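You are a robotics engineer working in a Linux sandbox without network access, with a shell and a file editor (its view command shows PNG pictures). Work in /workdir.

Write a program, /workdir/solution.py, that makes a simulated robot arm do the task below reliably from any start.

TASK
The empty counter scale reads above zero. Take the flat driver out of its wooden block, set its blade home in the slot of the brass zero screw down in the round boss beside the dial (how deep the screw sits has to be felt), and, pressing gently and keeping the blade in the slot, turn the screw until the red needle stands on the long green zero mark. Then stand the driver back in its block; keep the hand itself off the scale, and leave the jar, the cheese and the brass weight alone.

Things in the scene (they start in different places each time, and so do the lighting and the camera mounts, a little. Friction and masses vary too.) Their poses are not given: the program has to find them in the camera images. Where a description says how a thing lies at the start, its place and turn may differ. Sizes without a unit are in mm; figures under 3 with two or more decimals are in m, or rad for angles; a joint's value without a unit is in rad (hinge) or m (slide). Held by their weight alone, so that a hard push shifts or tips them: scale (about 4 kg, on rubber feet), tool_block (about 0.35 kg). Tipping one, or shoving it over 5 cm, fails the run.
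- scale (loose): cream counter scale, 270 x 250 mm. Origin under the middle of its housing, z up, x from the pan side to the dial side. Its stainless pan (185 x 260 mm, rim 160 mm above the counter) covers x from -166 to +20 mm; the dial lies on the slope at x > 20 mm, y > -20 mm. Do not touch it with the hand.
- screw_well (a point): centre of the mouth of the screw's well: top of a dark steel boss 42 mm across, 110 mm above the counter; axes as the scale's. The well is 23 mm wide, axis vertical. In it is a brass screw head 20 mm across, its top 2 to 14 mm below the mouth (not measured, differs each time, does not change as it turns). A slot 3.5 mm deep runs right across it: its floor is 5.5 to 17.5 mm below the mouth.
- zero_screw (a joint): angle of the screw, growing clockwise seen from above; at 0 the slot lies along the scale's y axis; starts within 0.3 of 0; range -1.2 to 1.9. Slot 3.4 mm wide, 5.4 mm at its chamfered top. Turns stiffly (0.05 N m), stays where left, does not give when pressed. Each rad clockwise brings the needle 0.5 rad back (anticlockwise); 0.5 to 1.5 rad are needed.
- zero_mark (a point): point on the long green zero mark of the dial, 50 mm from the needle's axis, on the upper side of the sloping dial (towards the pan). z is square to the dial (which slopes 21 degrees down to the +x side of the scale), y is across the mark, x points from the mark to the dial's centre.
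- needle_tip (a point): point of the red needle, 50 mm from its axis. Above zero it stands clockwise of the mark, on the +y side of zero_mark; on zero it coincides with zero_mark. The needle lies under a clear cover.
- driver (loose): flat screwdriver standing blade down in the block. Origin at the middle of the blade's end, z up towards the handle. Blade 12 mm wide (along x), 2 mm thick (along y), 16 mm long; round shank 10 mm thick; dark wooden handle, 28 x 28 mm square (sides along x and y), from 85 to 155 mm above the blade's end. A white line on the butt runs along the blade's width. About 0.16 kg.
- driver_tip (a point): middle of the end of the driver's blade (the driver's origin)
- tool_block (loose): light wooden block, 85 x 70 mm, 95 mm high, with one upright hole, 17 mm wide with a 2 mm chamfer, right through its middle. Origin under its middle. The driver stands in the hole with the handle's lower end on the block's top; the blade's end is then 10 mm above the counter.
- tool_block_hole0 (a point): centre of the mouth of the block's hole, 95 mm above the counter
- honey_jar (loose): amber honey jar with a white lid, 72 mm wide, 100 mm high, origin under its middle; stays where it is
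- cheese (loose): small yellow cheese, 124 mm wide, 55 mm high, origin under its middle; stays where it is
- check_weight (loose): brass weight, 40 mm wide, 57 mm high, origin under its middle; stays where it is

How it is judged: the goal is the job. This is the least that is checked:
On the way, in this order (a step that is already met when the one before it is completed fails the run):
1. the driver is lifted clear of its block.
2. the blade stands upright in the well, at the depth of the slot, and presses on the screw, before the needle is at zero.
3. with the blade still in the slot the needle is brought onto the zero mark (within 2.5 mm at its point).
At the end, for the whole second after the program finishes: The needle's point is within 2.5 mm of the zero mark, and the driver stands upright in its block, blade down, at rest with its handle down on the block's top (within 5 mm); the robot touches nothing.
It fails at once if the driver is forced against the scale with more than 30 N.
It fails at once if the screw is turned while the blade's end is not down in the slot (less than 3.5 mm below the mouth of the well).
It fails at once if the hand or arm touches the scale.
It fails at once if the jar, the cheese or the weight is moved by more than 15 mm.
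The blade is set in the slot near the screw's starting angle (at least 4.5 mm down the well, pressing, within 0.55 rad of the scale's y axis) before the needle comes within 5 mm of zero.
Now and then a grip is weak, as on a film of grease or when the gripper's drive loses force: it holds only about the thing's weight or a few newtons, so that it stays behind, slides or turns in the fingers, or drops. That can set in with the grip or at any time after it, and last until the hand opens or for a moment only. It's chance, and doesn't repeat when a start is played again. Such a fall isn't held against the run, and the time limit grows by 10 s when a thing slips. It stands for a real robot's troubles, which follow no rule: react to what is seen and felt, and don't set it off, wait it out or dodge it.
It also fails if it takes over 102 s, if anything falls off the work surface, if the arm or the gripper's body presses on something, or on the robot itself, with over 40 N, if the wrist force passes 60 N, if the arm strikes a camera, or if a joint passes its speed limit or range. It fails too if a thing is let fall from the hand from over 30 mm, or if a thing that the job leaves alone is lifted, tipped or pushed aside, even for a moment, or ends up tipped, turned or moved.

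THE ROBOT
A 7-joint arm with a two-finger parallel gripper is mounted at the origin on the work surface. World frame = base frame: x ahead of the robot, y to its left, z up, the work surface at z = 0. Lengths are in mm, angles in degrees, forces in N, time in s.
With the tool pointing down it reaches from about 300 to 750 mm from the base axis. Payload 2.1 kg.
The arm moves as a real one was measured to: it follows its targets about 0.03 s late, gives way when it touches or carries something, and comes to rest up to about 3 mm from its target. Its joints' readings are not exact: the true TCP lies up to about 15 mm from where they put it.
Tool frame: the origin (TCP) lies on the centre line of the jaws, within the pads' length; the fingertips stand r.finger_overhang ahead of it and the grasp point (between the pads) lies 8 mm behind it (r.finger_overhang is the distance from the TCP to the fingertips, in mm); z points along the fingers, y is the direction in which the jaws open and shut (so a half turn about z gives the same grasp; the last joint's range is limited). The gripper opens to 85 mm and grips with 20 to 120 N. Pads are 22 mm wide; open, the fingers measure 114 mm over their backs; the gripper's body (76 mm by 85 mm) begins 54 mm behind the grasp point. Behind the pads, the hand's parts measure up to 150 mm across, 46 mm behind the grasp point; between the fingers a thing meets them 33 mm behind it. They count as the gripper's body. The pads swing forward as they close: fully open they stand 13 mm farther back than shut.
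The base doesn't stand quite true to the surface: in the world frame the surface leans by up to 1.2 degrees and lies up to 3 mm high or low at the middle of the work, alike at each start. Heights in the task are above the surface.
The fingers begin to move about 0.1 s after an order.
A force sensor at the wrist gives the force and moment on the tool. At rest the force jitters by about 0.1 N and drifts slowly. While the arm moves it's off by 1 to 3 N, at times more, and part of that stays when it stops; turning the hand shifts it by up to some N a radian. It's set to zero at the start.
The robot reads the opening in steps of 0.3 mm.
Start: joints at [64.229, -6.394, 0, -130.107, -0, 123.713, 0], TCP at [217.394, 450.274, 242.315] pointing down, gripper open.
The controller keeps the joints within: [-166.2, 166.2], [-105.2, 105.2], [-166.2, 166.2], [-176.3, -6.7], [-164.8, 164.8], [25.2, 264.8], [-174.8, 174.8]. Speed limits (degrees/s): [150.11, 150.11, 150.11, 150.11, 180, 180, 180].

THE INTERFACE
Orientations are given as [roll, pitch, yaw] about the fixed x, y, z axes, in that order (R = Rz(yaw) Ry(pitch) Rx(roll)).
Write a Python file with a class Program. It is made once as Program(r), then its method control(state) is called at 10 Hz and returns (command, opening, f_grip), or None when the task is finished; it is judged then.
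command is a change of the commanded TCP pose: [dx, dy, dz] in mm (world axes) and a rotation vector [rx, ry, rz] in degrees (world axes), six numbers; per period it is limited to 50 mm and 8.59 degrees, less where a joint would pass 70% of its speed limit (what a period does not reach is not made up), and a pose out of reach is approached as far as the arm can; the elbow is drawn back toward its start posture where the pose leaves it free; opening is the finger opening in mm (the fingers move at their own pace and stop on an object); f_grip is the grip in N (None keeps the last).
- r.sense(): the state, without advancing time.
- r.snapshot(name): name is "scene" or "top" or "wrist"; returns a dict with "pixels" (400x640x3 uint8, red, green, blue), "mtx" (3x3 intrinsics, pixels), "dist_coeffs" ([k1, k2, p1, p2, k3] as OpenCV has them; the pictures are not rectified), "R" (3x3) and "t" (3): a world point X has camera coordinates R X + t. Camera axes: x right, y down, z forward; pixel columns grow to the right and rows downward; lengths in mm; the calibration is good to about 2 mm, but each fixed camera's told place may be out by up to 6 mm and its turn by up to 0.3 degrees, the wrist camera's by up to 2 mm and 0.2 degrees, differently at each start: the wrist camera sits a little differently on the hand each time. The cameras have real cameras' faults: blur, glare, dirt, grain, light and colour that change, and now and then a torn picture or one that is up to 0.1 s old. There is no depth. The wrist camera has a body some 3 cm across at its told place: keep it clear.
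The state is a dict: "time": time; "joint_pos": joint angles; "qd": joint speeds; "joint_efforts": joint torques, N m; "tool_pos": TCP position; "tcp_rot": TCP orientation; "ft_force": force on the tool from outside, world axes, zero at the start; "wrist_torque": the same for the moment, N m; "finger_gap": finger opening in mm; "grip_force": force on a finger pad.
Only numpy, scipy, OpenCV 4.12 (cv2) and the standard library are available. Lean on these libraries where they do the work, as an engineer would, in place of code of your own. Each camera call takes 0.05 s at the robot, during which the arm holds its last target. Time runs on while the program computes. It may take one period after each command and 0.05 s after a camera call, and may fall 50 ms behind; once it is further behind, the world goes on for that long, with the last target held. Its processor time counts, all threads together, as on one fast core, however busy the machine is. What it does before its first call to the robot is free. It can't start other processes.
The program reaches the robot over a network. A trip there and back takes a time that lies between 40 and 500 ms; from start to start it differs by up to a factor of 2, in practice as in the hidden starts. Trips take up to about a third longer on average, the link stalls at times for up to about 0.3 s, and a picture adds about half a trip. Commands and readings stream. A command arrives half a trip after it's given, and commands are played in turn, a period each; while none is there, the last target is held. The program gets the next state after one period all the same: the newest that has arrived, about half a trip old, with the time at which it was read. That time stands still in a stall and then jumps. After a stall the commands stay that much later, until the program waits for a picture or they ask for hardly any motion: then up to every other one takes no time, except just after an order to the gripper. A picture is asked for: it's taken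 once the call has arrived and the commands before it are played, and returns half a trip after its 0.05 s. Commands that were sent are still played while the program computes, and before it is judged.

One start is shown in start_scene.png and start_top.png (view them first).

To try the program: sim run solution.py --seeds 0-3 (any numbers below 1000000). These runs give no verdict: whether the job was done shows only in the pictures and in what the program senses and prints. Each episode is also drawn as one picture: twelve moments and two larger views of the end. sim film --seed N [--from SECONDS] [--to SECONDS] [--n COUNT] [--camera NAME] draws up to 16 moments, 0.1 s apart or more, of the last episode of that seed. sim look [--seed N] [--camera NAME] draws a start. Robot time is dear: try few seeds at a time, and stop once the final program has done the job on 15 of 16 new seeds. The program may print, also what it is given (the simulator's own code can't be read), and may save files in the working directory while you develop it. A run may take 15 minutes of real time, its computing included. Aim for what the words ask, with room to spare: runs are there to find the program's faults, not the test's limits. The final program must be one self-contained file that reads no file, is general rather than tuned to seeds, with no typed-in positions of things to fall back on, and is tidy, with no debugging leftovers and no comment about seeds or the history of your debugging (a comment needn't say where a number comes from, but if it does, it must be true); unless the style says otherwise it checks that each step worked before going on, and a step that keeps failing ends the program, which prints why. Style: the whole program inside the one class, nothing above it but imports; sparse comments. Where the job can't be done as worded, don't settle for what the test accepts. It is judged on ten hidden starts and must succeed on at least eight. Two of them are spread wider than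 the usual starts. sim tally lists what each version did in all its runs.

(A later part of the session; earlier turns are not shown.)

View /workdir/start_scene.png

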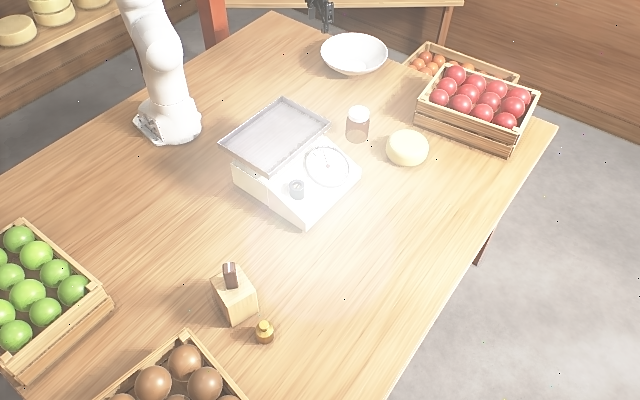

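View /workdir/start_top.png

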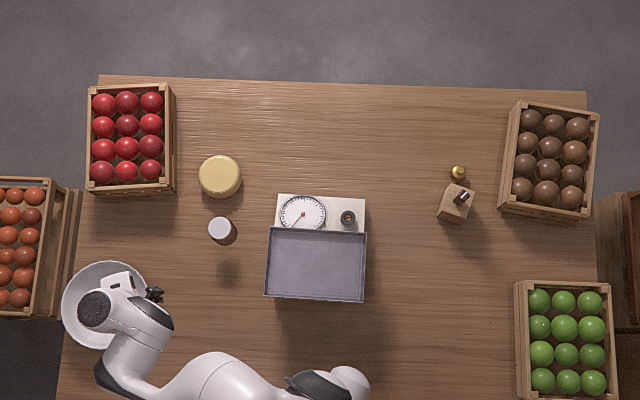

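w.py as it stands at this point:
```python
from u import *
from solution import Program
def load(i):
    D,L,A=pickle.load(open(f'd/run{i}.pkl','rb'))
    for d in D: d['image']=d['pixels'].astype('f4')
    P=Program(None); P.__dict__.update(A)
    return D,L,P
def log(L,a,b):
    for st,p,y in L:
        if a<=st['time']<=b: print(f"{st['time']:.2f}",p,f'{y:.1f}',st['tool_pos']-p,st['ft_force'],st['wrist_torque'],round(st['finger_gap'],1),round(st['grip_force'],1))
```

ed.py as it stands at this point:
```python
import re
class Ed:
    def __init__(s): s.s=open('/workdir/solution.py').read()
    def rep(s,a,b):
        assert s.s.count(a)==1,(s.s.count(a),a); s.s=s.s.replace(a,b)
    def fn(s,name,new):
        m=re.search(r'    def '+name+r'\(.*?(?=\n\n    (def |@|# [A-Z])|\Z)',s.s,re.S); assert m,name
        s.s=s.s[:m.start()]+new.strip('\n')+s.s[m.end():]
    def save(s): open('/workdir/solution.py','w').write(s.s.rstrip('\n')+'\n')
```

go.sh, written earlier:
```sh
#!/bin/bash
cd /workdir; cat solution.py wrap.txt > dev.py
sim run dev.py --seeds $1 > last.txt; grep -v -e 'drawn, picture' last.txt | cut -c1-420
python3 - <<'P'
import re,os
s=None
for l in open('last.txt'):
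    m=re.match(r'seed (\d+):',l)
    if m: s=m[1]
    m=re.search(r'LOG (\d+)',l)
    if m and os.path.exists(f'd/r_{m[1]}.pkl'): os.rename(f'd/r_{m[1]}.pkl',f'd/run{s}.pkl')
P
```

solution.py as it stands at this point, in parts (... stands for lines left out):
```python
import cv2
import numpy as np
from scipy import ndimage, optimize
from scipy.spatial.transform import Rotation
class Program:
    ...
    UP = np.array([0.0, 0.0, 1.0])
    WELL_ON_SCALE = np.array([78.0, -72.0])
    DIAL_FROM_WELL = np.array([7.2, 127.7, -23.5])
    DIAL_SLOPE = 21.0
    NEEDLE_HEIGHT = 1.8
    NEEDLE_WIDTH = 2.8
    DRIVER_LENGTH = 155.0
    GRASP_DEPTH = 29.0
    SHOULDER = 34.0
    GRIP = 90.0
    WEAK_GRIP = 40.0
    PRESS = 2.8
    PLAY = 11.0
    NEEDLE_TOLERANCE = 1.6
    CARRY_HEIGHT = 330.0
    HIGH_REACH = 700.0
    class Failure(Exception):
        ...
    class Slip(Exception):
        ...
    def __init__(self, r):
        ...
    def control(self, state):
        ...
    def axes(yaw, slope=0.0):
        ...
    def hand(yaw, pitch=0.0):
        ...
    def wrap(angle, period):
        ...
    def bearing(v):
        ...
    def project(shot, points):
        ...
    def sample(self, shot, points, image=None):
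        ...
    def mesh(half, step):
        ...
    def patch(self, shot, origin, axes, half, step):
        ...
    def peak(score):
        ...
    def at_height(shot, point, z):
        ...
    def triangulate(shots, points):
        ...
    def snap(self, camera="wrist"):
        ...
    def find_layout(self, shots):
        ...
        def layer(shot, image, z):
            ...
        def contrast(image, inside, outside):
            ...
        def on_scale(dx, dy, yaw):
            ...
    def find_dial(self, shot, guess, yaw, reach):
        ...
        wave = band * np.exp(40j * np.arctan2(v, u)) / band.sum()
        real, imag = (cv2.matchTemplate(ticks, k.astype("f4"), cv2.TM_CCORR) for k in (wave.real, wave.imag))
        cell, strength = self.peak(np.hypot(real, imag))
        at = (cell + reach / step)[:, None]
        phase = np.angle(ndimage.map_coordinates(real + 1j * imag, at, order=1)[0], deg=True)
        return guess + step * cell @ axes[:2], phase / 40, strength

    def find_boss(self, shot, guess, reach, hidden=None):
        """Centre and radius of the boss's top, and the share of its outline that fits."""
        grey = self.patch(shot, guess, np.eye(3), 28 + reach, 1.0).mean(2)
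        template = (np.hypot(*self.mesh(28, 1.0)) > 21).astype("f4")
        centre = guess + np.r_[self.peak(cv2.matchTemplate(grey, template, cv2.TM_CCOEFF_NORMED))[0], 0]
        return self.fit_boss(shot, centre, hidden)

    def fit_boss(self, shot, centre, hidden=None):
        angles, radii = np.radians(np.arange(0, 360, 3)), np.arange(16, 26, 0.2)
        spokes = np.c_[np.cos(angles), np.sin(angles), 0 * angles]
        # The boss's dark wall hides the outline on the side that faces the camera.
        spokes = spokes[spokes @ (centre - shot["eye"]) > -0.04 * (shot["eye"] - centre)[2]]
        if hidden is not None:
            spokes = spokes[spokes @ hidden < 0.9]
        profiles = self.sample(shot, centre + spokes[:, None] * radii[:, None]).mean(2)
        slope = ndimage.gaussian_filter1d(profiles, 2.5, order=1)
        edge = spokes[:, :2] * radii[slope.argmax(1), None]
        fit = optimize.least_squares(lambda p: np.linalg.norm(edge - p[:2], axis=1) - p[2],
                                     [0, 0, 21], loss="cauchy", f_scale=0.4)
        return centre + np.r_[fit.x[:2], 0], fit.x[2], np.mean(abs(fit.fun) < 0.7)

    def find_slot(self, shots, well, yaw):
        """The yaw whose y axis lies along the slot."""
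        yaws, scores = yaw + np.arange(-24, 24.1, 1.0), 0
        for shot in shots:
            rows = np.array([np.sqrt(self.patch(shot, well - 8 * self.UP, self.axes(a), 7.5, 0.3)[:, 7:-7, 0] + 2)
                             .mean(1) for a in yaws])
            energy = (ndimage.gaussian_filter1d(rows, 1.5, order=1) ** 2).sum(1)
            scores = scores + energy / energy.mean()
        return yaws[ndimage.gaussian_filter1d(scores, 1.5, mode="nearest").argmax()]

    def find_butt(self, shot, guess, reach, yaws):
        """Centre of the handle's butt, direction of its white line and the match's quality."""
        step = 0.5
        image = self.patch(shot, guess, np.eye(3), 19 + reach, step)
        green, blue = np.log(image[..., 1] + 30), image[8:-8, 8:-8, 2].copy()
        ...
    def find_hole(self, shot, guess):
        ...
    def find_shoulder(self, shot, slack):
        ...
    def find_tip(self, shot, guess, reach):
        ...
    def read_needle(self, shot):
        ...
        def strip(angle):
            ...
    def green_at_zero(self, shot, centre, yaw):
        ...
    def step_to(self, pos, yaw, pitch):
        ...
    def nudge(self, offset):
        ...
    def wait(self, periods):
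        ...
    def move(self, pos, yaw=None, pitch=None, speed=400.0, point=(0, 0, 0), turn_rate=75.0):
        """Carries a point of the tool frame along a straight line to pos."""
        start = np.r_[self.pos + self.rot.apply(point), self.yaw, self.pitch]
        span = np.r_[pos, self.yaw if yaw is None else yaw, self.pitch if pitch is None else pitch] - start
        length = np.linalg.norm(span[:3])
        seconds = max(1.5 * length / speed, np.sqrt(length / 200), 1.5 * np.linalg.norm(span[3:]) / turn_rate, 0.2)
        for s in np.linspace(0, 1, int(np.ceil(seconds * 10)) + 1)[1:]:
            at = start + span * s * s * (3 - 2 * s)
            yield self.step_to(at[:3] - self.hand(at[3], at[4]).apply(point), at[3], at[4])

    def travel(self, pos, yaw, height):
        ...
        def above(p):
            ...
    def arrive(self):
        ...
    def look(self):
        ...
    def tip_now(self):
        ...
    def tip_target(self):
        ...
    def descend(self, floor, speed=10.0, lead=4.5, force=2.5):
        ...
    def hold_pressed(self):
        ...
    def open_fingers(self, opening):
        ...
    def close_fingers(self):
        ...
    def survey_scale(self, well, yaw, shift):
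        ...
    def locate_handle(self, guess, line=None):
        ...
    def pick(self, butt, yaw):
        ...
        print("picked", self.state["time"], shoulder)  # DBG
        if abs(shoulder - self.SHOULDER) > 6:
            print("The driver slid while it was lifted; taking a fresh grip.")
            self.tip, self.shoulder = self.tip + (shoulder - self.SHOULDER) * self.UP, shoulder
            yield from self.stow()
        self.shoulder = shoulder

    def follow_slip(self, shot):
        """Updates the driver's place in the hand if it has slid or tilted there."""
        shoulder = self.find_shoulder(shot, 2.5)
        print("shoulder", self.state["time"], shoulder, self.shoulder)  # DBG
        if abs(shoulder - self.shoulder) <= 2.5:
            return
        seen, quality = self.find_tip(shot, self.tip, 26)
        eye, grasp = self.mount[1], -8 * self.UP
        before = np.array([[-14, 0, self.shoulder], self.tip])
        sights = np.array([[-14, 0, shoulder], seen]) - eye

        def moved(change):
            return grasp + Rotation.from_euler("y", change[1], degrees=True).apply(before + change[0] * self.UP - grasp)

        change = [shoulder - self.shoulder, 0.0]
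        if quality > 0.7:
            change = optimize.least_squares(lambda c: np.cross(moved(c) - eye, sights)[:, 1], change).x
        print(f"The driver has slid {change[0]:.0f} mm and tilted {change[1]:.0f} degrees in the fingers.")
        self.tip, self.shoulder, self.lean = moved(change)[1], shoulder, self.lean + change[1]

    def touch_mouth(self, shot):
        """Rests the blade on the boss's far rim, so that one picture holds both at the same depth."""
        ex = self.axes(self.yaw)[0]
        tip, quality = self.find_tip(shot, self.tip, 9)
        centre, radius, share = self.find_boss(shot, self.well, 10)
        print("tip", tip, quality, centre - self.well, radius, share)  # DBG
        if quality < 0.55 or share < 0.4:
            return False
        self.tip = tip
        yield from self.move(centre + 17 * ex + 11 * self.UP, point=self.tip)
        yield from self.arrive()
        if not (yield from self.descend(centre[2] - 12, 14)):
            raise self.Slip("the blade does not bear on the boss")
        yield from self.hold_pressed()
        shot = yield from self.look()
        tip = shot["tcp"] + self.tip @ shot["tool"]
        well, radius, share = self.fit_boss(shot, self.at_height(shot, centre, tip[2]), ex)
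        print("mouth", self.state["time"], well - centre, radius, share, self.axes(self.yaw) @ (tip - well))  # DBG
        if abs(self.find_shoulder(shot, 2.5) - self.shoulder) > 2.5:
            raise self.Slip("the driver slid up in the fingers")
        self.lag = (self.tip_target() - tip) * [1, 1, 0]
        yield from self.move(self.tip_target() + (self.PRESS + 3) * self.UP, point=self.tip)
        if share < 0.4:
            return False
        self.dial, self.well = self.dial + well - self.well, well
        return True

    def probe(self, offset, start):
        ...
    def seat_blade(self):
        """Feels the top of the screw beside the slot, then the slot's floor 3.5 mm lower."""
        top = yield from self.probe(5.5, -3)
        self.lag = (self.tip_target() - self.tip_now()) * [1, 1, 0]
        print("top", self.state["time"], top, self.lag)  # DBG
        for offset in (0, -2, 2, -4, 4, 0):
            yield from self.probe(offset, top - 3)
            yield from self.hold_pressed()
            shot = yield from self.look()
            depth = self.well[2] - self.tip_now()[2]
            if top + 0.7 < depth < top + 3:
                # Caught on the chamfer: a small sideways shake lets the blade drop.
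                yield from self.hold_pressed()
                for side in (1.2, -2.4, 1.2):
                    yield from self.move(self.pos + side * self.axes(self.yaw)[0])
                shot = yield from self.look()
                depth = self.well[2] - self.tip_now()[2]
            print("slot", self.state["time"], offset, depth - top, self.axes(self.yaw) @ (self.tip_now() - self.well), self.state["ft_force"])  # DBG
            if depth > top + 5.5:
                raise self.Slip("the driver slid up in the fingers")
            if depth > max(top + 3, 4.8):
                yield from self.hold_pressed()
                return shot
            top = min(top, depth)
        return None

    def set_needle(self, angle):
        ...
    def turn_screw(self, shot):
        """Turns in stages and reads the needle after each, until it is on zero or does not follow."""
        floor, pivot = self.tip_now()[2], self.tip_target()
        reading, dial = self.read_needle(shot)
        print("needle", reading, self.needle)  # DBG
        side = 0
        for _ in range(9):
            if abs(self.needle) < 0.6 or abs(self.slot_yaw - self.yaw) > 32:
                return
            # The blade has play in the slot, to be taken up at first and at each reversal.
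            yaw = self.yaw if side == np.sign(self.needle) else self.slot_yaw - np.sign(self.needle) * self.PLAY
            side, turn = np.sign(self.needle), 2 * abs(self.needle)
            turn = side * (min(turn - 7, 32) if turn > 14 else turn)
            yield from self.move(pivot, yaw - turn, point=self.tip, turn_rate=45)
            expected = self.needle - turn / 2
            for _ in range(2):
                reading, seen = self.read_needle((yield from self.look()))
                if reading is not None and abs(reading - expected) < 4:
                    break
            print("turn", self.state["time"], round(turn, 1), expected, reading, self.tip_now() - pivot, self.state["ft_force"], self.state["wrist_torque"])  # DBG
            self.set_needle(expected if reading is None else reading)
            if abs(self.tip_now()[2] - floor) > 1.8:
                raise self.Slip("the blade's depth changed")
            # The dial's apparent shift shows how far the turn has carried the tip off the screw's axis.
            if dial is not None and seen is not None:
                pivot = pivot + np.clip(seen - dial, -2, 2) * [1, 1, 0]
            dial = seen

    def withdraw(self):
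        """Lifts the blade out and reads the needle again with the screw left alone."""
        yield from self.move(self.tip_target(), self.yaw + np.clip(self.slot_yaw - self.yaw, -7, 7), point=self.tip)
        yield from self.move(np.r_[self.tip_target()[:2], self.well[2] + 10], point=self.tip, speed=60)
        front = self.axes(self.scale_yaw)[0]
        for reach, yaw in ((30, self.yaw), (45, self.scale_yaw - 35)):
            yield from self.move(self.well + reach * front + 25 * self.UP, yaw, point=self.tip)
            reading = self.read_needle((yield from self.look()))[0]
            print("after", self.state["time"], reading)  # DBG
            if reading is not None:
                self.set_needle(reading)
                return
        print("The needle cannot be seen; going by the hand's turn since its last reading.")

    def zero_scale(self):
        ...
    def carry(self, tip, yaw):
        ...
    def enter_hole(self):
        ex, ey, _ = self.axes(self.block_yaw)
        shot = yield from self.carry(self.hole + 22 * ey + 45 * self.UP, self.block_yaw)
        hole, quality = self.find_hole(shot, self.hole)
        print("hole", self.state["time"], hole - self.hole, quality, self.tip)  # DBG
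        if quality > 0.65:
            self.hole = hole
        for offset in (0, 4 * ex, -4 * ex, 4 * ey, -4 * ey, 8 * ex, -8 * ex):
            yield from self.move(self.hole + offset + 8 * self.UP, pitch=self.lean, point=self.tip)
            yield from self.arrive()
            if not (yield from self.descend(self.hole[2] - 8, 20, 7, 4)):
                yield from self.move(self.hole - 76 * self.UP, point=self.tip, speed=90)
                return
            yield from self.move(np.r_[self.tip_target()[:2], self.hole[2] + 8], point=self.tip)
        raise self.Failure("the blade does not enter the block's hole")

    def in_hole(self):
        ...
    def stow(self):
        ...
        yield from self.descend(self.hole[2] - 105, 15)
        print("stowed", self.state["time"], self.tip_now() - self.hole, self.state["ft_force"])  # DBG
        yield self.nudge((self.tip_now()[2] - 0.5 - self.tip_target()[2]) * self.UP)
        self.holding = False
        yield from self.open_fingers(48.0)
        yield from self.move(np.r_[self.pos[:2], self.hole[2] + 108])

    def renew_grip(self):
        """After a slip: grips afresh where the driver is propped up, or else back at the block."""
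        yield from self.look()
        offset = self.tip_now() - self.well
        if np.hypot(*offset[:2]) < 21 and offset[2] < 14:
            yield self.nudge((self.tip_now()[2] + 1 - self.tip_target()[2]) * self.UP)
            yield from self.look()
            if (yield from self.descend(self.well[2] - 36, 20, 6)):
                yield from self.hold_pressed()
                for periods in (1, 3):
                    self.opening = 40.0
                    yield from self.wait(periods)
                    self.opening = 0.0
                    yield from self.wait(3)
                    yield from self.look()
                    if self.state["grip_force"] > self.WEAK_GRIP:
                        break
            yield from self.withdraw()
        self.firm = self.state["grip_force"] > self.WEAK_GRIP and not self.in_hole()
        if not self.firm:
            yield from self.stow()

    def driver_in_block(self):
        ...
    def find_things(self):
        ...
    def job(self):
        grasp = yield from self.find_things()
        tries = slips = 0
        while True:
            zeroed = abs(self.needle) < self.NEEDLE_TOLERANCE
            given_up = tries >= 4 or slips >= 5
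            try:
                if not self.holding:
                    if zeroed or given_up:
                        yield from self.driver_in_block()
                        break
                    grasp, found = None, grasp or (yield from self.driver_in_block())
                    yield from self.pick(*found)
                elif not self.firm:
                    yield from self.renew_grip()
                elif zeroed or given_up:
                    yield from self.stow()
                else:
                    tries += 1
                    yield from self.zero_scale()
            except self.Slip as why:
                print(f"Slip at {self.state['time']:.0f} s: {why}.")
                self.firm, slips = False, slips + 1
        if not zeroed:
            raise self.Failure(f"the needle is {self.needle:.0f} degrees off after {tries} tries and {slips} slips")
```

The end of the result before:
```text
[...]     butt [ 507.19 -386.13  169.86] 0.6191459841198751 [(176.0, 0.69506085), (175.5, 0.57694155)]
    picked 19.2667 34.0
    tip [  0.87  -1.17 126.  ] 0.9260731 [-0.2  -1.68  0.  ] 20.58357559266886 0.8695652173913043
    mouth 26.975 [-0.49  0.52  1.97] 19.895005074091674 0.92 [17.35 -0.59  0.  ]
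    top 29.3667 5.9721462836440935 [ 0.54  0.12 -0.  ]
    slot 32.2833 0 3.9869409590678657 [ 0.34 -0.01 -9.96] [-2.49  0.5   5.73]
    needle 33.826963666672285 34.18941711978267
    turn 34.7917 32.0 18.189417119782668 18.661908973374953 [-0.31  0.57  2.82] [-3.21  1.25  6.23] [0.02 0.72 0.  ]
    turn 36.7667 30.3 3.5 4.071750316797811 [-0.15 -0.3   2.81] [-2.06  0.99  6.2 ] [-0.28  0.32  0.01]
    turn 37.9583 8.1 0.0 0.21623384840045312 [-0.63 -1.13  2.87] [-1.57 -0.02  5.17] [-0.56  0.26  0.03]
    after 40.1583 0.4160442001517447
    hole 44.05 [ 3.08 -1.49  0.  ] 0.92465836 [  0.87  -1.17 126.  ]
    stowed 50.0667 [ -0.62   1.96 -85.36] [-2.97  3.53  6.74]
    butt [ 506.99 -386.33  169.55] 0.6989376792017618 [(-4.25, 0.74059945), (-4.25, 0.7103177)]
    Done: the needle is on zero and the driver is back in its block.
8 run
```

```bash
cd /workdir; python3 -c "
from w import *
I=[]
for i in (15,13,3,6):
  D,L,P=load(i)
  for d in D[3:5]+(D[5:7] if i in(15,13) else []):
    w={15:np.array([571,-137,113.])}.get(i,P.well)
    I.append(P.patch(d,w,np.eye(3),45,.25).clip(0,255).astype('u1'))
grid(I,4)"
```

View /workdir/m.png

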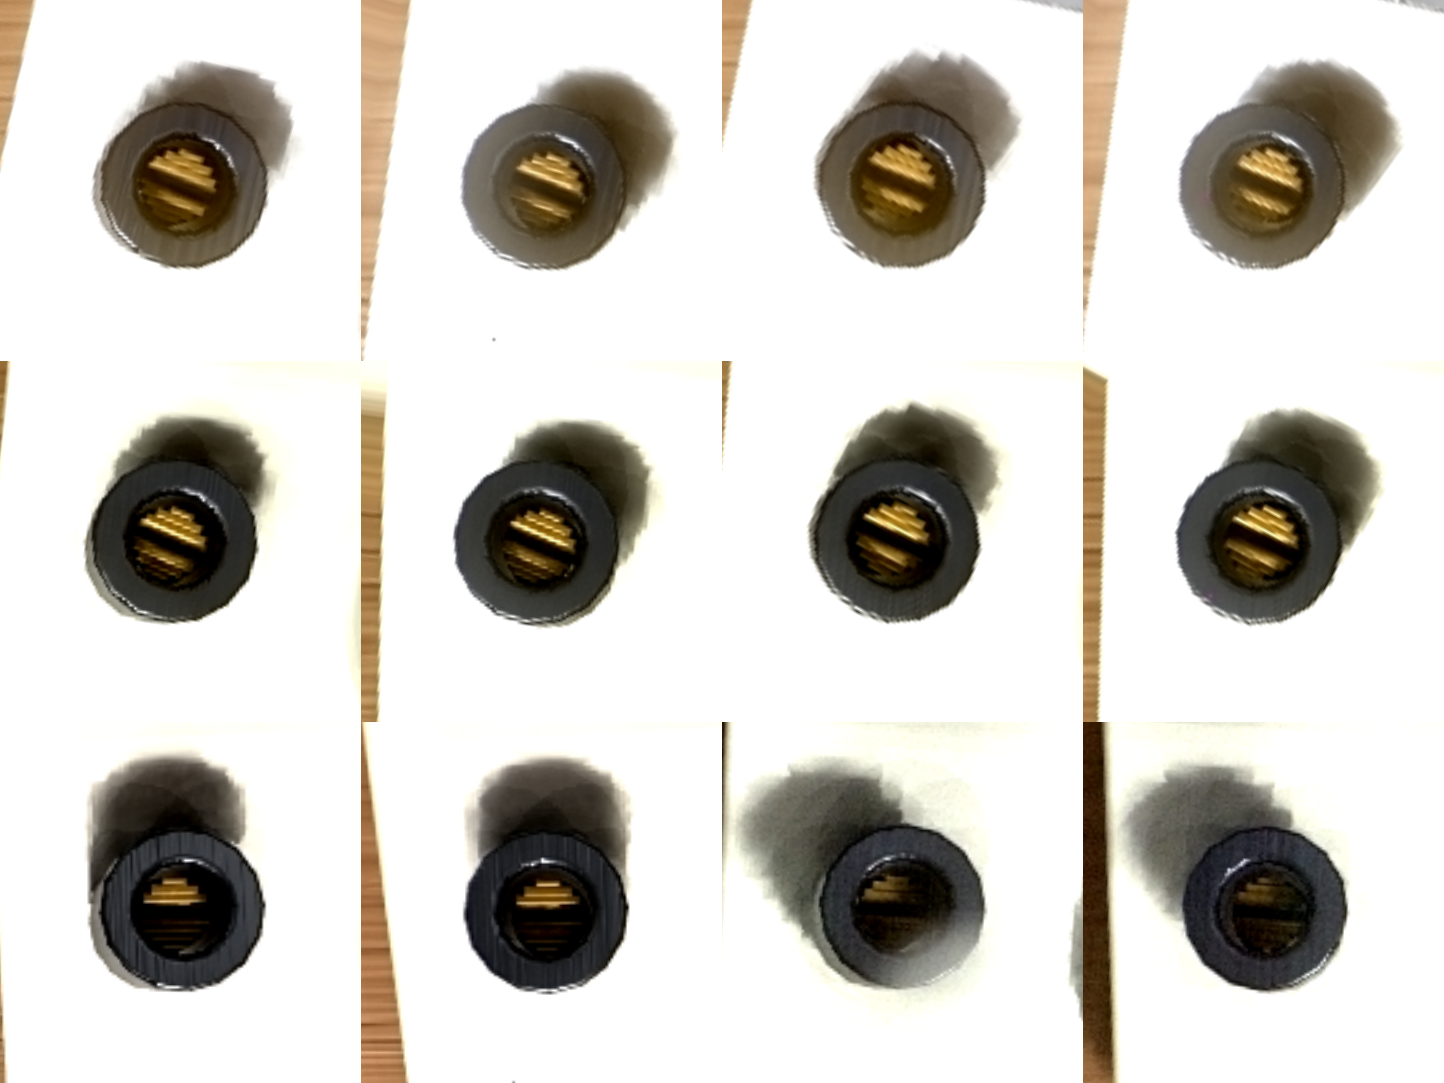

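```bash
cd /workdir; python3 - <<'E'
from ed import *
e=Ed()
e.fn('find_boss','''
    def find_boss(self, shot, guess, reach, hidden=None):
        """Centre of the boss's top and the share of its outline that fits a circle."""
        step, view = 0.5, guess - shot["eye"]

        def visible(spokes):
            # The boss's dark wall hides the outline that faces the camera; the blade may hide more.
            return (spokes @ view[:2] > 0.1 * view[2]) & (True if hidden is None else spokes @ hidden[:2] < 0.9)

        grey = cv2.GaussianBlur(self.patch(shot, guess, np.eye(3), 25 + reach, step).mean(2), (0, 0), 1)
        slope = np.dstack(np.gradient(grey))
        slope /= np.linalg.norm(slope, axis=2, keepdims=True) + 6
        offsets = np.dstack(self.mesh(25, step))
        r = np.linalg.norm(offsets, axis=2, keepdims=True) + 1e-6
        fits = []
        for radius in np.arange(19.2, 22.5, 0.8):
            ring = offsets / r * np.exp(-((r - radius) / 0.8) ** 2) * visible(offsets / r)[..., None] / radius
            fits.append((*self.peak(cv2.matchTemplate(slope, ring.astype("f4"), cv2.TM_CCORR)), radius))
        cell, _, radius = max(fits, key=lambda f: f[1])
        centre = guess + np.r_[step * cell, 0]

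        angles, radii = np.radians(np.arange(0, 360, 3)), radius + np.arange(-2.4, 2.5, 0.2)
        spokes = np.c_[np.cos(angles), np.sin(angles), 0 * angles]
        spokes = spokes[visible(spokes[:, :2])]
        profiles = self.sample(shot, centre + spokes[:, None] * radii[:, None]).mean(2)
        edge = spokes[:, :2] * radii[ndimage.gaussian_filter1d(profiles, 2.5, order=1).argmax(1), None]
        fit = optimize.least_squares(lambda p: np.linalg.norm(edge - p[:2], axis=1) - p[2],
                                     [0, 0, radius], loss="cauchy", f_scale=0.4)
        self.dbg_r = fit.x[2]  # DBG
        return centre + np.r_[fit.x[:2], 0], np.mean(abs(fit.fun) < 0.7)
''')
e.fn('fit_boss','@@'); e.rep('@@\n\n','')
e.rep("centre, radius, share = self.find_boss","centre, share = self.find_boss")
e.rep("well, radius, share = self.fit_boss(shot, self.at_height(shot, centre, tip[2]), ex)","well, share = self.find_boss(shot, self.at_height(shot, centre, tip[2]), 3, ex)")
e.s=e.s.replace(", radius, share",", self.dbg_r, share")
e.save()
E
cat > bs.py <<'E'
from w import *
for i in range(17):
  D,L,P=load(i); s=D[3:5]
  well,yaw,_=P.find_layout(D[1:3])
  for reach in (22,5,3):
    B=[P.find_boss(d,well,reach) for d in s]; well,miss=P.triangulate(s,[b[0] for b in B])
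  S=[d for d in D[5:] if d['name']=='wrist' and np.linalg.norm(d['tcp'][:2]-well[:2])<50]
  o=''
  if i!=15:
    ex=S[1]['tool'][0]; a=P.find_boss(S[0],P.well,10); r=P.dbg_r; b=P.find_boss(S[1],P.well,3,ex); o=(S[0]['tool']@(a[0]-P.well),round(r,2),round(a[1],2),S[0]['tool']@(b[0]-P.well),round(P.dbg_r,2),round(b[1],2))
  print(i,well,round(miss,2),np.array([b[1] for b in B]),*o)
E
python3 bs.py
```

```text
0 [619.4  -15.44 116.76] 0.41 [0.93 0.79] [0.49 0.3  0.  ] 20.21 0.96 [0.03 0.03 0.  ] 20.35 1.0
1 [543.54 -13.21 111.64] 0.42 [1.   0.88] [ 0.18  0.29 -0.  ] 20.37 0.87 [-0.02 -0.09  0.  ] 20.21 0.9
2 [608.02 -82.47 114.17] 0.35 [0.81 0.75] [0.43 0.11 0.  ] 20.43 0.98 [ 0.12 -0.12  0.  ] 20.46 0.9
3 [565.27 -38.77 108.57] 0.81 [0.68 0.79] [0.03 0.3  0.  ] 20.36 0.99 [-0.02  0.06 -0.  ] 20.31 1.0
4 [642.61 -46.47 113.31] 0.34 [0.85 0.83] [0.26 0.35 0.  ] 20.5 1.0 [-0.03  0.05  0.  ] 20.5 1.0
5 [560.48 -10.63 111.6 ] 0.21 [0.99 0.88] [0.11 0.12 0.  ] 20.47 0.92 [-0.03  0.03  0.  ] 20.45 0.95
6 [578.98   0.9  114.41] 0.33 [0.88 0.94] [0.45 0.01 0.  ] 20.59 0.96 [ 0.22 -0.08  0.  ] 20.56 0.95
7 [513.41  28.6  112.82] 0.4 [0.89 0.86] [ 0.09  1.12 -0.  ] 20.51 0.96 [-0.09  0.73 -0.  ] 20.47 0.98
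8 [604.24 -34.25 114.53] 0.33 [0.82 0.85] [-0.1   0.08 -0.  ] 20.38 0.99 [-0.05 -0.03 -0.  ] 20.36 1.0
9 [ 601.85 -115.59  112.1 ] 0.5 [0.87 0.82] [-0.05  0.09 -0.  ] 20.49 0.9 [-0.12  0.04 -0.  ] 20.47 0.92
10 [ 589.98 -140.54  111.23] 0.45 [0.84 0.85] [-0.09  0.37  0.  ] 20.45 0.93 [-0.04  0.   -0.  ] 20.33 0.97
11 [508.42 -46.88 110.81] 0.28 [0.9  0.87] [ 0.   -0.13 -0.  ] 20.4 1.0 [-0.11  0.04  0.  ] 20.38 1.0
12 [492.39  59.2  111.8 ] 0.21 [0.94 0.86] [ 0.23  0.68 -0.  ] 20.47 0.98 [ 0.01  0.05 -0.  ] 20.51 0.97
13 [703.35 -97.46 111.63] 0.46 [0.68 0.71] [-1.81  0.06 -0.  ] 20.95 0.74 [-0.2  -0.04 -0.  ] 20.59 1.0
14 [631.17 -13.56 114.84] 0.36 [1.   0.94] [-0.05  0.39 -0.  ] 20.48 0.88 [-0.39  0.38 -0.  ] 20.56 0.93
15 [ 572.3  -135.96  112.26] 0.28 [0.99 0.83]
16 [722.14  10.34 119.43] 0.17 [0.97 0.93] [0.14 0.68 0.  ] 20.5 0.88 [-0.32  0.32 -0.  ] 20.27 0.9
```

```bash
cd /workdir; cat > inj.sh <<'E'
#!/bin/bash
# inj.sh seed 'condition' periods opening
cd /workdir; cp wrap.txt wrap0.txt
cat >> wrap.txt <<P
_Q=Program
class Program(_Q):
    _n=None
    def control(s,st):
        c=super().control(st)
        if c is None: return c
        if s._n is None and s.holding and ($2): s._n=$3; print('INJECT',st['time'])
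        if s._n:
            s._n-=1
            if c[1]>30: s._n=0
            else: return c[0],$4,20
        return c
P
./go.sh $1 | grep -v -e printed -e LOG -e butt0 | cut -c1-200
mv wrap0.txt wrap.txt
E
chmod +x inj.sh; ./inj.sh 15 's.needle<15' 999 28.0; python3 -c "
from w import *
D,L,P=load(15); log(L,31,41)" | cut -c1-140 | awk 'NR%2'
```

```text
seed 15: ran (91.21 s, 0.68 s of it while the program computed)
  peaks (forces smoothed over 0.04 s; joint_speed as a share of its limit): {'wrist_N': 11.69, 'joint_speed': 0.31}
    survey [ 572.3  -135.99  112.1 ] 0.2712945230582781 [(0.9883720930232558,), (0.8333333333333334,)] -12.273863644833881 -9.0 22.45290678732193 22.50618022680271 True
    butt [419.02 262.61 170.87] 0.4230138270599313 [(8.75, 0.83239496), (9.75, 0.7769196)]
    picked 15.7 35.0
    shoulder 20.2417 35.5 35.0
    tip [  0.87   2.53 126.  ] 0.9353166 [-3.33 -1.88  0.  ] 20.787571792562904 0.8795180722891566
    mouth 23.9 [-0.41  0.17  2.56] 20.642048306638152 0.9666666666666667 [16.85  0.91 -0.  ]
    top 26.5667 8.188453378532174 [ 0.36 -1.17 -0.  ]
    slot 29.4917 0 3.860401134835044 [  0.22  -0.01 -12.05] [-1.11 -0.68  6.71]
    needle 21.9090629886342 22.45290678732193
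    turn 31.8083 32.0 6.452906787321929 8.48983699472306 [-0.92  2.09  2.86] [-1.53  0.52  6.43] [0.73 0.5  0.01]
    INJECT 31.3333
    Slip at 32 s: the grip lost its force.
    after 37.7083 3.73803833127013
    shoulder 38.875 21.5 35.0
    The driver has slid -15 mm and tilted -1 degrees in the fingers.
    tip [ -1.99   2.87 111.14] 0.90483624 [-0.74  0.92  0.  ] 20.588678164111307 0.9390243902439024
    mouth 42.35 [ 0.32  0.2  -2.26] 20.792112017490116 0.9661016949152542 [17.44  0.44  0.  ]
    top 44.75 -2.698834297163259 [-5.12  4.82 -0.  ]
    slot 47.9833 0 -1.1558537574597096 [ 2.63 -1.01  3.85] [ 4.73 -8.3   1.31]
    slot 50.9167 -2 -1.0896434381506737 [ 2.12 -0.76  4.94] [ 5.26 -9.56  0.92]
    slot 54.9667 2 4.933581222859615 [ 3.45 -1.5   0.01] [ 4.07 -7.8   1.27]
    slot 58.1583 -4 -1.7414733940811828 [-0.07 -1.37  6.69] [ 5.17 -9.26  1.17]
    slot 62.475 4 7.26554998482537 [ 2.25 -1.65 -0.58] [ 2.1  -5.16  4.7 ]
    Slip at 62 s: the driver slid up in the fingers.
    after 67.6 3.885723873972805
    shoulder 68.725 31.0 21.5
    The driver has slid 10 mm and tilted 0 degrees in the fingers.
    tip [ -3.37  -2.01 120.64] 0.0 [-0.16 -0.23  0.  ] 20.81914785071833 0.9156626506024096
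    shoulder 69.775 31.0 31.0
    tip [  6.51   7.75 120.64] 0.066077776 [-0.17 -0.31  0.  ] 20.80905526140909 0.9397590361445783
    shoulder 75.225 31.0 31.0
    hole 75.225 [ 4.38 -0.18  0.  ] 0.8909696 [ -1.99   2.87 120.64]
    Stopped: the blade does not enter the block's hole
1 run
31.08 [ 570.82 -136.99  225.81] -64.3 [-1.18  1.88  2.87] [-1.22  0.76  6.16] [0.76 0.48 0.02] 27.2 89.2
31.24 [ 570.82 -136.99  225.81] -64.3 [-1.08  1.95  2.87] [-1.56  0.64  6.16] [0.73 0.48 0.01] 27.2 89.4
31.88 [ 570.83 -136.17  225.81] -69.3 [-1.06  1.14  2.87] [-1.55  0.54  6.46] [0.73 0.5  0.02] 27.2 89.4
32.09 [ 570.81 -135.35  225.81] -74.3 [-1.04  0.33  2.87] [-1.35  0.55  6.6 ] [0.75 0.48 0.02] 27.2 89.4
32.29 [ 570.81 -135.35  225.81] -74.3 [-0.61 -0.31  2.5 ] [-0.28 -1.44  4.69] [0.1  0.05 0.01] 28.0 3.0
32.50 [ 570.81 -135.35  229.3 ] -74.3 [-0.39  0.56 -1.  ] [-0.65 -1.65  4.52] [-0.2   0.17  0.04] 28.0 3.4
33.09 [ 570.81 -135.35  229.3 ] -74.3 [-0.39  0.56 -1.  ] [-0.63 -1.52  4.3 ] [-0.17  0.15  0.03] 28.0 3.3
33.29 [ 570.81 -135.35  227.3 ] -74.3 [-0.26  0.51  1.22] [-0.79 -1.45  0.83] [-0.16  0.15  0.03] 28.0 3.2
33.94 [ 570.81 -135.35  223.3 ] -74.3 [-0.31  0.61  5.28] [-0.5  -1.66 -0.03] [-0.18  0.    0.02] 28.0 2.5
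34.17 [ 570.81 -135.35  225.52] -74.3 [-0.36  0.58  2.8 ] [-0.64 -1.81  4.25] [-0.17  0.07  0.03] 28.0 3.0
34.26 [ 570.81 -135.35  225.52] -74.3 [-0.32  0.52  2.65] [-1.39 -1.64  7.3 ] [-0.14  0.25  0.02] 28.0 3.8
34.54 [ 570.81 -135.35  225.52] -74.3 [-0.24  0.45  2.48] [-1.51 -1.58  9.65] [-0.09  0.45  0.01] 28.0 5.0
34.75 [ 570.81 -135.35  225.52] -74.3 [-0.1   0.41  2.64] [-1.82 -1.58  7.09] [-0.07  0.56  0.02] 28.0 5.3
34.95 [ 570.72 -135.22  225.52] -70.8 [-0.25  1.06 -0.29] [-1.6  -0.93  7.18] [ 0.14  0.57 -0.03] 31.1 60.6
35.72 [ 570.61 -135.09  226.92] -67.3 [ 0.07  0.88 -1.21] [-0.5  -1.07  1.18] [ 0.09 -0.07 -0.04] 30.2 82.9
35.96 [ 570.61 -135.09  235.42] -67.3 [ 0.22  1.57 -9.73] [-1.1  -0.85  1.38] [ 0.09  0.09 -0.04] 30.2 82.6
36.16 [ 570.61 -135.09  245.67] -67.3 [  0.13   1.07 -19.59] [-0.41 -0.25 -1.74] [ 0.3   0.02 -0.03] 30.2 82.7
36.20 [ 570.61 -135.09  250.66] -67.3 [  0.12   1.17 -23.95] [-0.55 -0.55 -1.64] [ 0.25  0.   -0.03] 30.2 82.7
36.55 [ 580.91 -137.63  255.94] -67.3 [-10.11   3.3  -14.42] [-0.32 -1.17 -0.29] [ 0.05 -0.07 -0.02] 30.2 82.7
36.69 [ 596.83 -141.55  264.1 ] -67.3 [-25.88   7.24 -22.04] [-0.24 -1.52 -1.68] [ 0.05 -0.13 -0.04] 30.2 82.7
36.95 [ 599.88 -142.3   265.66] -67.3 [-28.42   7.87 -14.64] [-0.61 -1.16 -1.19] [ 0.05 -0.08 -0.03] 30.2 82.7
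37.15 [ 599.88 -142.3   265.66] -67.3 [-15.61   4.78  -8.89] [-0.52 -0.88 -0.75] [ 0.04 -0.12 -0.03] 30.2 82.8
37.78 [ 592.61 -151.36  262.16] -63.0 [7.75 9.76 2.32] [ 0.09 -1.34 -1.01] [ 0.04 -0.12 -0.03] 30.2 82.8
38.02 [ 585.34 -160.43  258.66] -58.7 [15.03 18.84  5.82] [ 0.18 -1.51 -1.02] [ 0.04 -0.13 -0.04] 30.2 82.8
38.23 [ 585.34 -160.43  258.66] -58.7 [ 8.77 11.28  2.38] [ 0.54 -1.12 -0.13] [ 0.1  -0.16 -0.03] 30.2 82.8
38.40 [ 584.53 -159.03  255.24] -58.7 [ 0.76 -2.16  2.19] [-0.92 -3.13 -1.07] [-0.09 -0.06 -0.02] 30.2 82.8
39.02 [ 580.96 -152.91  240.21] -58.7 [ 4.29 -6.52 16.9 ] [-0.16 -1.11 -0.84] [ 0.04 -0.13 -0.03] 30.2 82.8
39.23 [ 580.14 -151.52  236.79] -58.7 [ 5.   -7.88 20.14] [ 0.17 -1.03 -0.24] [ 0.03 -0.15 -0.03] 30.2 82.8
39.45 [ 580.14 -151.52  236.79] -58.7 [ 1.4  -2.57  5.78] [ 0.17 -1.19 -1.1 ] [ 0.04 -0.11 -0.03] 30.2 82.8
39.67 [ 580.14 -151.52  236.79] -58.7 [ 1.03  0.32 -2.17] [ 0.7  -2.22 -1.51] [-0.28 -0.39 -0.04] 30.2 82.6
39.86 [ 580.14 -151.52  233.99] -58.7 [1.12 0.27 1.41] [ 0.58 -1.82 -1.08] [-0.15 -0.33 -0.04] 30.2 82.8
40.00 [ 580.14 -151.52  231.19] -58.7 [1.12 0.27 4.21] [ 0.65 -1.85 -1.  ] [-0.16 -0.32 -0.04] 30.2 82.8
40.27 [ 580.14 -151.52  229.99] -58.7 [0.61 0.37 4.5 ] [ 1.21 -2.51 -0.7 ] [-0.43 -0.53 -0.03] 30.2 82.9
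40.47 [ 580.14 -151.52  227.32] -58.7 [0.51 0.28 4.33] [ 0.9  -2.58 -0.83] [-0.45 -0.54 -0.04] 30.2 82.9
40.66 [ 580.14 -151.52  225.73] -58.7 [0.59 0.26 4.51] [ 0.97 -2.61 -0.49] [-0.42 -0.52 -0.03] 30.2 82.7
40.82 [ 580.14 -151.52  224.44] -58.7 [0.5  0.28 4.51] [ 1.24 -2.65 -0.14] [-0.46 -0.56 -0.04] 30.2 82.9
```

```bash
cd /workdir; python3 -c "
from w import *
D,L,P=load(15); log(L,34.1,36)
S=[d for d in D if 31<d['st']['time']<48]
print([d['st']['time'] for d in S])
grid([cv2.resize(d['pixels'][160:380,260:440],None,fx=2,fy=2,interpolation=cv2.INTER_CUBIC) for d in S],4)
for i in list(range(9,15))+[16,0,1]:
  D,L,P=load(i); print(i,P.shoulder,[P.find_shoulder(d,2.5) for d in D[8:-2] if np.linalg.norm(d['tcp'][:2]-P.well[:2])<50])
" | cut -c1-140
```

View /workdir/m.png

```text
34.17 [ 570.81 -135.35  225.52] -74.3 [-0.36  0.58  2.8 ] [-0.64 -1.81  4.25] [-0.17  0.07  0.03] 28.0 3.0
34.26 [ 570.81 -135.35  225.52] -74.3 [-0.32  0.52  2.65] [-1.39 -1.64  7.3 ] [-0.14  0.25  0.02] 28.0 3.8
34.26 [ 570.81 -135.35  225.52] -74.3 [-0.32  0.52  2.65] [-1.39 -1.64  7.3 ] [-0.14  0.25  0.02] 28.0 3.8
34.46 [ 570.81 -135.35  225.52] -74.3 [-0.24  0.45  2.48] [-1.59 -1.63  9.76] [-0.1   0.45  0.02] 28.0 5.0
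34.54 [ 570.81 -135.35  225.52] -74.3 [-0.24  0.45  2.48] [-1.51 -1.58  9.65] [-0.09  0.45  0.01] 28.0 5.0
34.61 [ 570.81 -135.35  225.52] -74.3 [-0.24  0.45  2.48] [-1.59 -1.65  9.76] [-0.1   0.46  0.02] 28.0 5.0
34.75 [ 570.81 -135.35  225.52] -74.3 [-0.1   0.41  2.64] [-1.82 -1.58  7.09] [-0.07  0.56  0.02] 28.0 5.3
34.85 [ 570.81 -135.35  225.52] -74.3 [-0.54  0.79  1.35] [-0.06 -1.23  0.78] [ 0.02 -0.09 -0.03] 37.5 0.0
34.95 [ 570.72 -135.22  225.52] -70.8 [-0.25  1.06 -0.29] [-1.6  -0.93  7.18] [ 0.14  0.57 -0.03] 31.1 60.6
35.66 [ 570.61 -135.09  225.52] -67.3 [0.07 0.88 0.18] [-0.45 -0.98  1.16] [ 0.09 -0.08 -0.03] 30.2 82.9
35.72 [ 570.61 -135.09  226.92] -67.3 [ 0.07  0.88 -1.21] [-0.5  -1.07  1.18] [ 0.09 -0.07 -0.04] 30.2 82.9
35.83 [ 570.61 -135.09  230.51] -67.3 [ 0.08  0.94 -4.81] [-0.53 -1.36  0.99] [ 0.11 -0.05 -0.04] 30.2 82.7
35.96 [ 570.61 -135.09  235.42] -67.3 [ 0.22  1.57 -9.73] [-1.1  -0.85  1.38] [ 0.09  0.09 -0.04] 30.2 82.6
[31.8083, 32.925, 33.7583, 35.5583, 37.7083, 38.875, 42.35, 47.9833]
9 34.0 [np.float64(34.0), np.float64(34.0), np.float64(34.0), np.float64(34.0), np.float64(34.0), np.float64(34.0), np.float64(34.0)]
10 32.5 [np.float64(32.5), np.float64(32.5), np.float64(32.5), np.float64(32.5), np.float64(32.0), np.float64(32.0), np.float64(32.5)]
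11 32.5 [np.float64(32.5), np.float64(32.5), np.float64(32.0), np.float64(32.0), np.float64(32.0), np.float64(31.5), np.float64(32.5)]
12 33.5 [np.float64(34.0), np.float64(34.0), np.float64(33.5), np.float64(33.5), np.float64(33.0), np.float64(33.0), np.float64(33.5)]
13 34.0 [np.float64(34.5), np.float64(34.5), np.float64(35.0), np.float64(34.5), np.float64(34.0), np.float64(34.5)]
14 34.0 [np.float64(34.0), np.float64(34.0), np.float64(34.0), np.float64(34.0), np.float64(34.0), np.float64(34.0), np.float64(34.0)]
16 34.0 [np.float64(34.0), np.float64(34.0), np.float64(34.0), np.float64(34.0), np.float64(34.0), np.float64(33.5), np.float64(33.5)]
0 32.5 [np.float64(32.5), np.float64(32.5), np.float64(32.5), np.float64(32.5), np.float64(32.5), np.float64(32.0), np.float64(31.5), np.flo
1 34.0 [np.float64(34.0), np.float64(34.0), np.float64(34.0), np.float64(34.0), np.float64(34.0), np.float64(34.0), np.float64(33.5), np.flo
```

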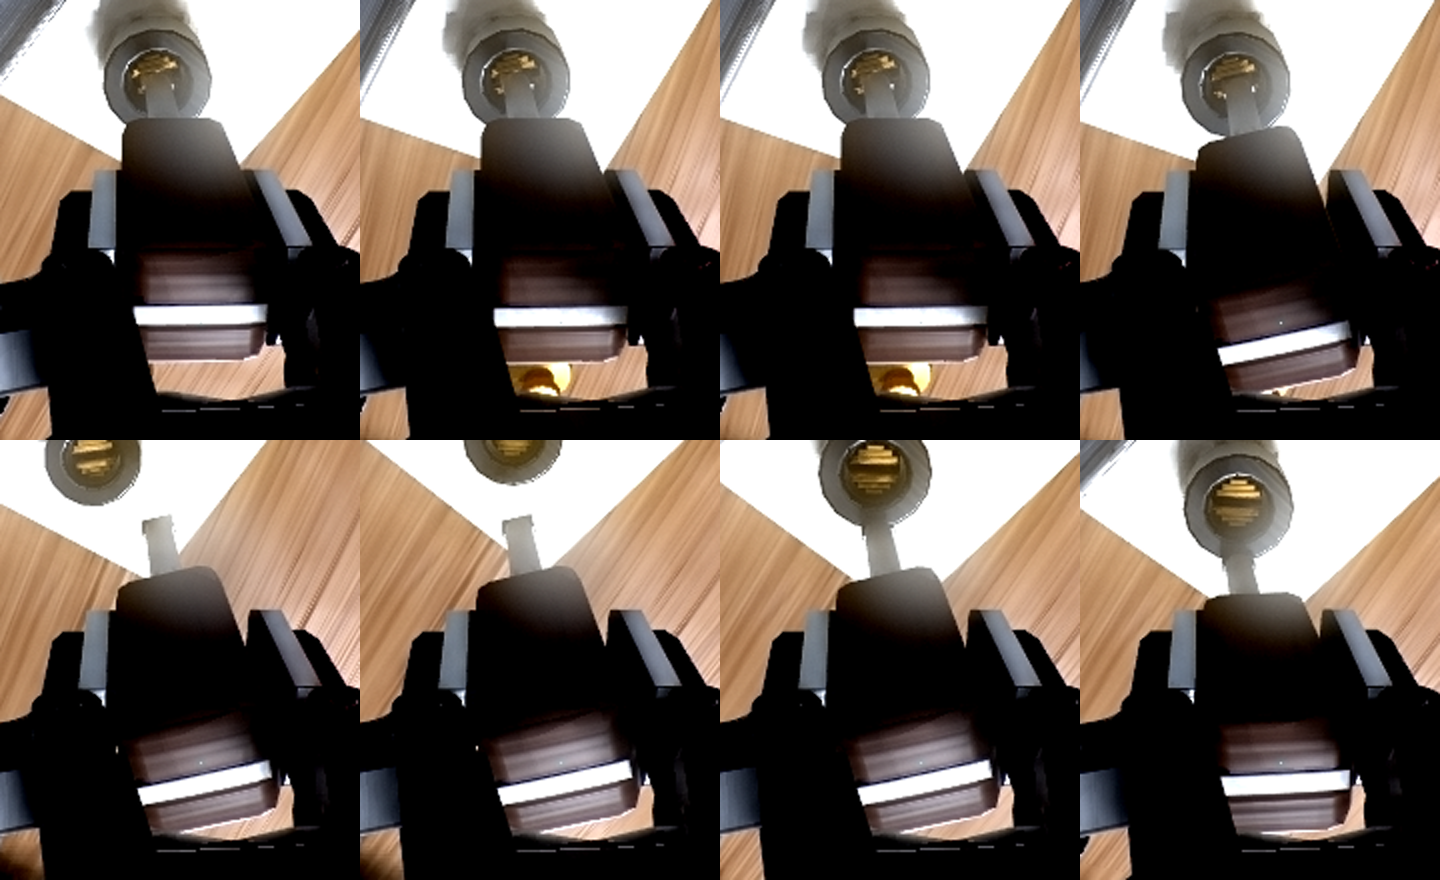

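```bash
cd /workdir; python3 - <<'E'
from ed import *
e=Ed()
e.fn('renew_grip','''
    def measure_slide(self):
        """How far the driver has slid out of the fingers since it was last measured."""
        slide = self.find_shoulder((yield from self.look()), 2.0) - self.shoulder
        self.tip, self.shoulder = self.tip + slide * self.UP, self.shoulder + slide
        print("slide", self.state["time"], slide, self.state["grip_force"], self.state["finger_gap"])  # DBG
        return slide

    def regrip_on_screw(self, slide):
        """The driver stays behind on the screw: goes back down it and grips afresh before it can topple."""
        if slide > 2:
            yield from self.descend(self.tip_now()[2] - slide + 2, 20, 7)
            yield from self.arrive()
            yield self.nudge((self.tip_now()[2] - self.tip_target()[2]) * self.UP)
            yield from self.measure_slide()
        self.opening = 34.0
        yield from self.wait(1)
        self.opening = 0.0
        yield from self.wait(3)
        shoulder = self.find_shoulder((yield from self.look()), 2.0)
        eye = self.mount[1]
        sideways = (self.shoulder - shoulder) * (-14 - eye[0]) / (shoulder - eye[2])
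        self.lean, self.shoulder = self.lean - np.degrees(sideways / 85), shoulder
        print("regrip", self.state["time"], shoulder, self.lean, self.state["grip_force"], self.state["finger_gap"])  # DBG

    def recover(self):
        """After a slip, takes the driver back to its block, where it can be let go and gripped anew."""
        yield from self.look()
        offset = self.tip_now() - self.well
        if np.hypot(*offset[:2]) < 21 and offset[2] < 14:
            yield from self.move(np.r_[self.tip_target()[:2], self.tip_now()[2]], self.slack_yaw(), point=self.tip)
            slide = lost = yield from self.measure_slide()
            if lost < 3:
                yield from self.move(self.pos + 8 * self.UP)
                lost = yield from self.measure_slide()
                slide += lost
            if lost >= 3:
                yield from self.regrip_on_screw(slide)
            yield from self.withdraw()
        yield from self.stow()
''')
e.rep("yield from self.renew_grip()","yield from self.recover()")
e.rep('''        yield from self.move(self.tip_target(), self.yaw + np.clip(self.slot_yaw - self.yaw, -7, 7), point=self.tip)
        yield from self.move(np.r_[self.tip_target()[:2], self.well[2] + 10], point=self.tip, speed=60)
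''','''        if self.firm:
            yield from self.move(self.tip_target(), self.slack_yaw(), point=self.tip)
        yield from self.move(np.r_[self.tip_target()[:2], self.well[2] + 6], point=self.tip, speed=60)
        if self.firm:
            self.check_grip((yield from self.look()))
''')
e.rep('''    def withdraw(self):''','''    def slack_yaw(self):
        """A yaw at which the blade no longer bears on the slot's sides."""
        return self.yaw + np.clip(self.slot_yaw - self.yaw, -7, 7)

    def withdraw(self):''')
e.rep('''        if abs(self.find_shoulder(shot, 2.5) - self.shoulder) > 2.5:
            raise self.Slip("the driver slid up in the fingers")
''','''        self.check_grip(shot)
''')
e.rep('''    def follow_slip(''','''    def check_grip(self, shot):
        if abs(self.find_shoulder(shot, 3) - self.shoulder) > 3:
            raise self.Slip("the driver slid in the fingers")

    def follow_slip(''')
e.rep('''            if depth > top + 5.5:
                raise self.Slip("the driver slid up in the fingers")
''','''            self.check_grip(shot)
''')
e.rep('''                reading, seen = self.read_needle((yield from self.look()))
                if reading is not None and abs''','''                shot = yield from self.look()
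                reading, seen = self.read_needle(shot)
                if reading is not None and abs''')
e.rep('''            if abs(self.tip_now()[2] - floor) > 1.8:
''','''            self.check_grip(shot)
            if abs(self.tip_now()[2] - floor) > 1.8:
''')
e.rep('''        if quality > 0.65:
            self.hole = hole
''','''        if quality > 0.65:
            self.hole = hole
        tip, quality = self.find_tip(shot, self.tip, 9)
        print("tip2", tip, quality)  # DBG
        if quality > 0.78:
            self.tip = tip
''')
e.rep('''        for s in np.linspace(0, 1, int(np.ceil(seconds''','''        if self.holding and not self.firm:
            seconds *= 1.4
        for s in np.linspace(0, 1, int(np.ceil(seconds''')
e.save()
E
./inj.sh 15 's.needle<15' 999 28.0; ./inj.sh 13 's.needle<12' 999 28.13
```

```text
seed 15: ran (96.86 s, 1.12 s of it while the program computed)
  peaks (forces smoothed over 0.04 s; joint_speed as a share of its limit): {'wrist_N': 6.99, 'joint_speed': 0.35}
    survey [ 572.32 -136.01  112.49] 0.28605096840186145 [(0.9880952380952381,), (0.8416666666666667,)] -12.27499785890437 -10.0 22.460671468246133 22.6066446946077 True
    butt [419.03 262.58 170.8 ] 0.3792589896418911 [(8.75, 0.82618064), (9.25, 0.78124493)]
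    picked 16.0333 35.5
    shoulder 20.6 35.5 35.5
    tip [  0.71   2.76 126.  ] 0.92325646 [-3.46 -1.83  0.  ] 20.766605151701693 0.891566265060241
    mouth 24.15 [-0.43  0.2   2.17] 20.644768500215136 0.9491525423728814 [16.86  0.88  0.  ]
    top 26.6667 8.052816732552287 [ 0.62 -1.26 -0.  ]
    slot 29.4583 0 3.8768696498557915 [  0.33   0.01 -11.93] [-0.79 -0.8   5.49]
    needle 21.907058035019084 22.460671468246133
    turn 31.775 32.0 6.460671468246133 8.13458533233735 [-0.97  2.13  2.81] [-1.64  0.53  6.2 ] [0.75 0.51 0.01]
    INJECT 31.3083
    Slip at 32 s: the grip lost its force.
    slide 33.9 0.0 2.4838021025061607 27.999999999999996
    slide 35.0333 7.5 0.41372010949999094 27.999999999999996
    slide 36.65 -6.0 0.24637689348310232 27.999999999999996
    regrip 37.825 33.5 -0.8634107996990761 88.2841694355011 27.159999999999997
    after 39.8167 3.76016287505618
    shoulder 46.9083 33.5 33.5
    hole 46.9083 [ 4.46 -0.14  0.  ] 0.8815052 [  0.71   2.76 127.5 ]
    tip2 [ -0.27   2.54 127.5 ] 0.7293069
    stowed 52.4083 [  0.1    0.6  -84.22] [-1.63 -0.64  4.34]
    butt [421.32 261.15 170.91] 0.4460889669687728 [(189.75, 0.82043076), (190.25, 0.76881707)]
    picked 61.1833 34.0
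    shoulder 66.3333 34.0 34.0
    tip [  1.     2.78 126.  ] 0.8898177 [-0.71  1.13  0.  ] 20.59454473504677 0.9036144578313253
    mouth 69.4833 [ 0.18  0.14 -0.18] 20.624624079982922 0.9333333333333333 [15.72  0.03  0.  ]
    top 72.2667 8.042636257343759 [ 0.55 -1.36 -0.  ]
    slot 74.9667 0 3.713231905064717 [ -0.06   0.07 -11.76] [-1.02 -0.72  5.57]
    needle 3.7645327923275724 3.76016287505618
    turn 76.5333 7.5 0.0 1.7023840012243403 [-0.55  2.17  2.83] [-0.35  0.02  5.23] [0.6  0.04 0.01]
    turn 77.4583 3.4 0.0 -0.28636819124230545 [-0.78  1.64  2.83] [-1.07 -0.83  5.58] [0.22 0.25 0.02]
    after 80.3083 -0.03451093444661557
    shoulder 85.7917 34.0 34.0
    hole 85.7917 [2.15 1.37 0.  ] 0.8795069 [  1.     2.78 126.  ]
    tip2 [  1.41   1.72 126.  ] 0.77682334
    stowed 90.7833 [ -0.31   0.58 -85.14] [-0.94  0.03  1.55]
    butt [421.53 261.25 171.03] 0.46717533932558086 [(191.25, 0.8159025), (191.25, 0.7651807)]
    Done: the needle is on zero and the driver is back in its block.
1 run
seed 13: ran (52.06 s, 0.93 s of it while the program computed)
  peaks (forces smoothed over 0.04 s; joint_speed as a share of its limit): {'wrist_N': 7.04, 'joint_speed': 0.33}
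    survey [703.49 -97.12 112.66] 0.08919877630954422 [(0.788235294117647,), (0.6237623762376238,)] -6.315228512645305 -17.0 15.361106449015866 15.211825180938003 True
    butt [ 518.3  -281.9   169.16] 0.23993935195984342 [(171.5, 0.7543567), (169.5, 0.75499123)]
    picked 17.25 35.5
    shoulder 20.85 35.5 35.5
    tip [ -0.59  -3.08 126.  ] 0.92494494 [1.78 0.33 0.  ] 21.047410782897472 0.9880952380952381
    mouth 23.5 [-1.48  0.24  7.4 ] 20.517193937618586 1.0 [18.29  0.35  0.  ]
    top 26.1667 8.55703327278647 [ 0.55 -0.06 -0.  ]
    slot 28.8583 0 3.839597701468037 [  0.04  -0.02 -12.4 ] [0.06 0.79 5.72]
    needle 14.479230870671614 15.361106449015866
    turn 30.7667 23.7 3.5 4.894242680331972 [0.59 0.87 2.84] [1.41 0.71 5.54] [ 0.15  0.11 -0.  ]
    INJECT 30.425
    Slip at 31 s: the grip lost its force.
    slide 32.6667 -1.5 0.734937284141779 27.999999999999996
    slide 33.5917 -3.0 0.46488977037370205 27.999999999999996
    after 35.1417 0.7733444312572533
    shoulder 39.175 24.0 31.0
    The driver has slid -7 mm and tilted 0 degrees in the fingers.
    hole 39.175 [ 3.96 -0.73  0.  ] 0.92510545 [ -0.59  -3.08 114.5 ]
    tip2 [  1.68  -3.93 114.5 ] 0.20815241
    stowed 46.2917 [   0.16    1.31 -103.5 ] [1.41 0.79 3.44]
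    butt [ 523.94 -287.78  164.16] 0.7175506652173345 [(-16.99999999999997, 0.0), (-22.49999999999997, 0.0)]
    Stopped: the driver is not standing in its block
1 run
```

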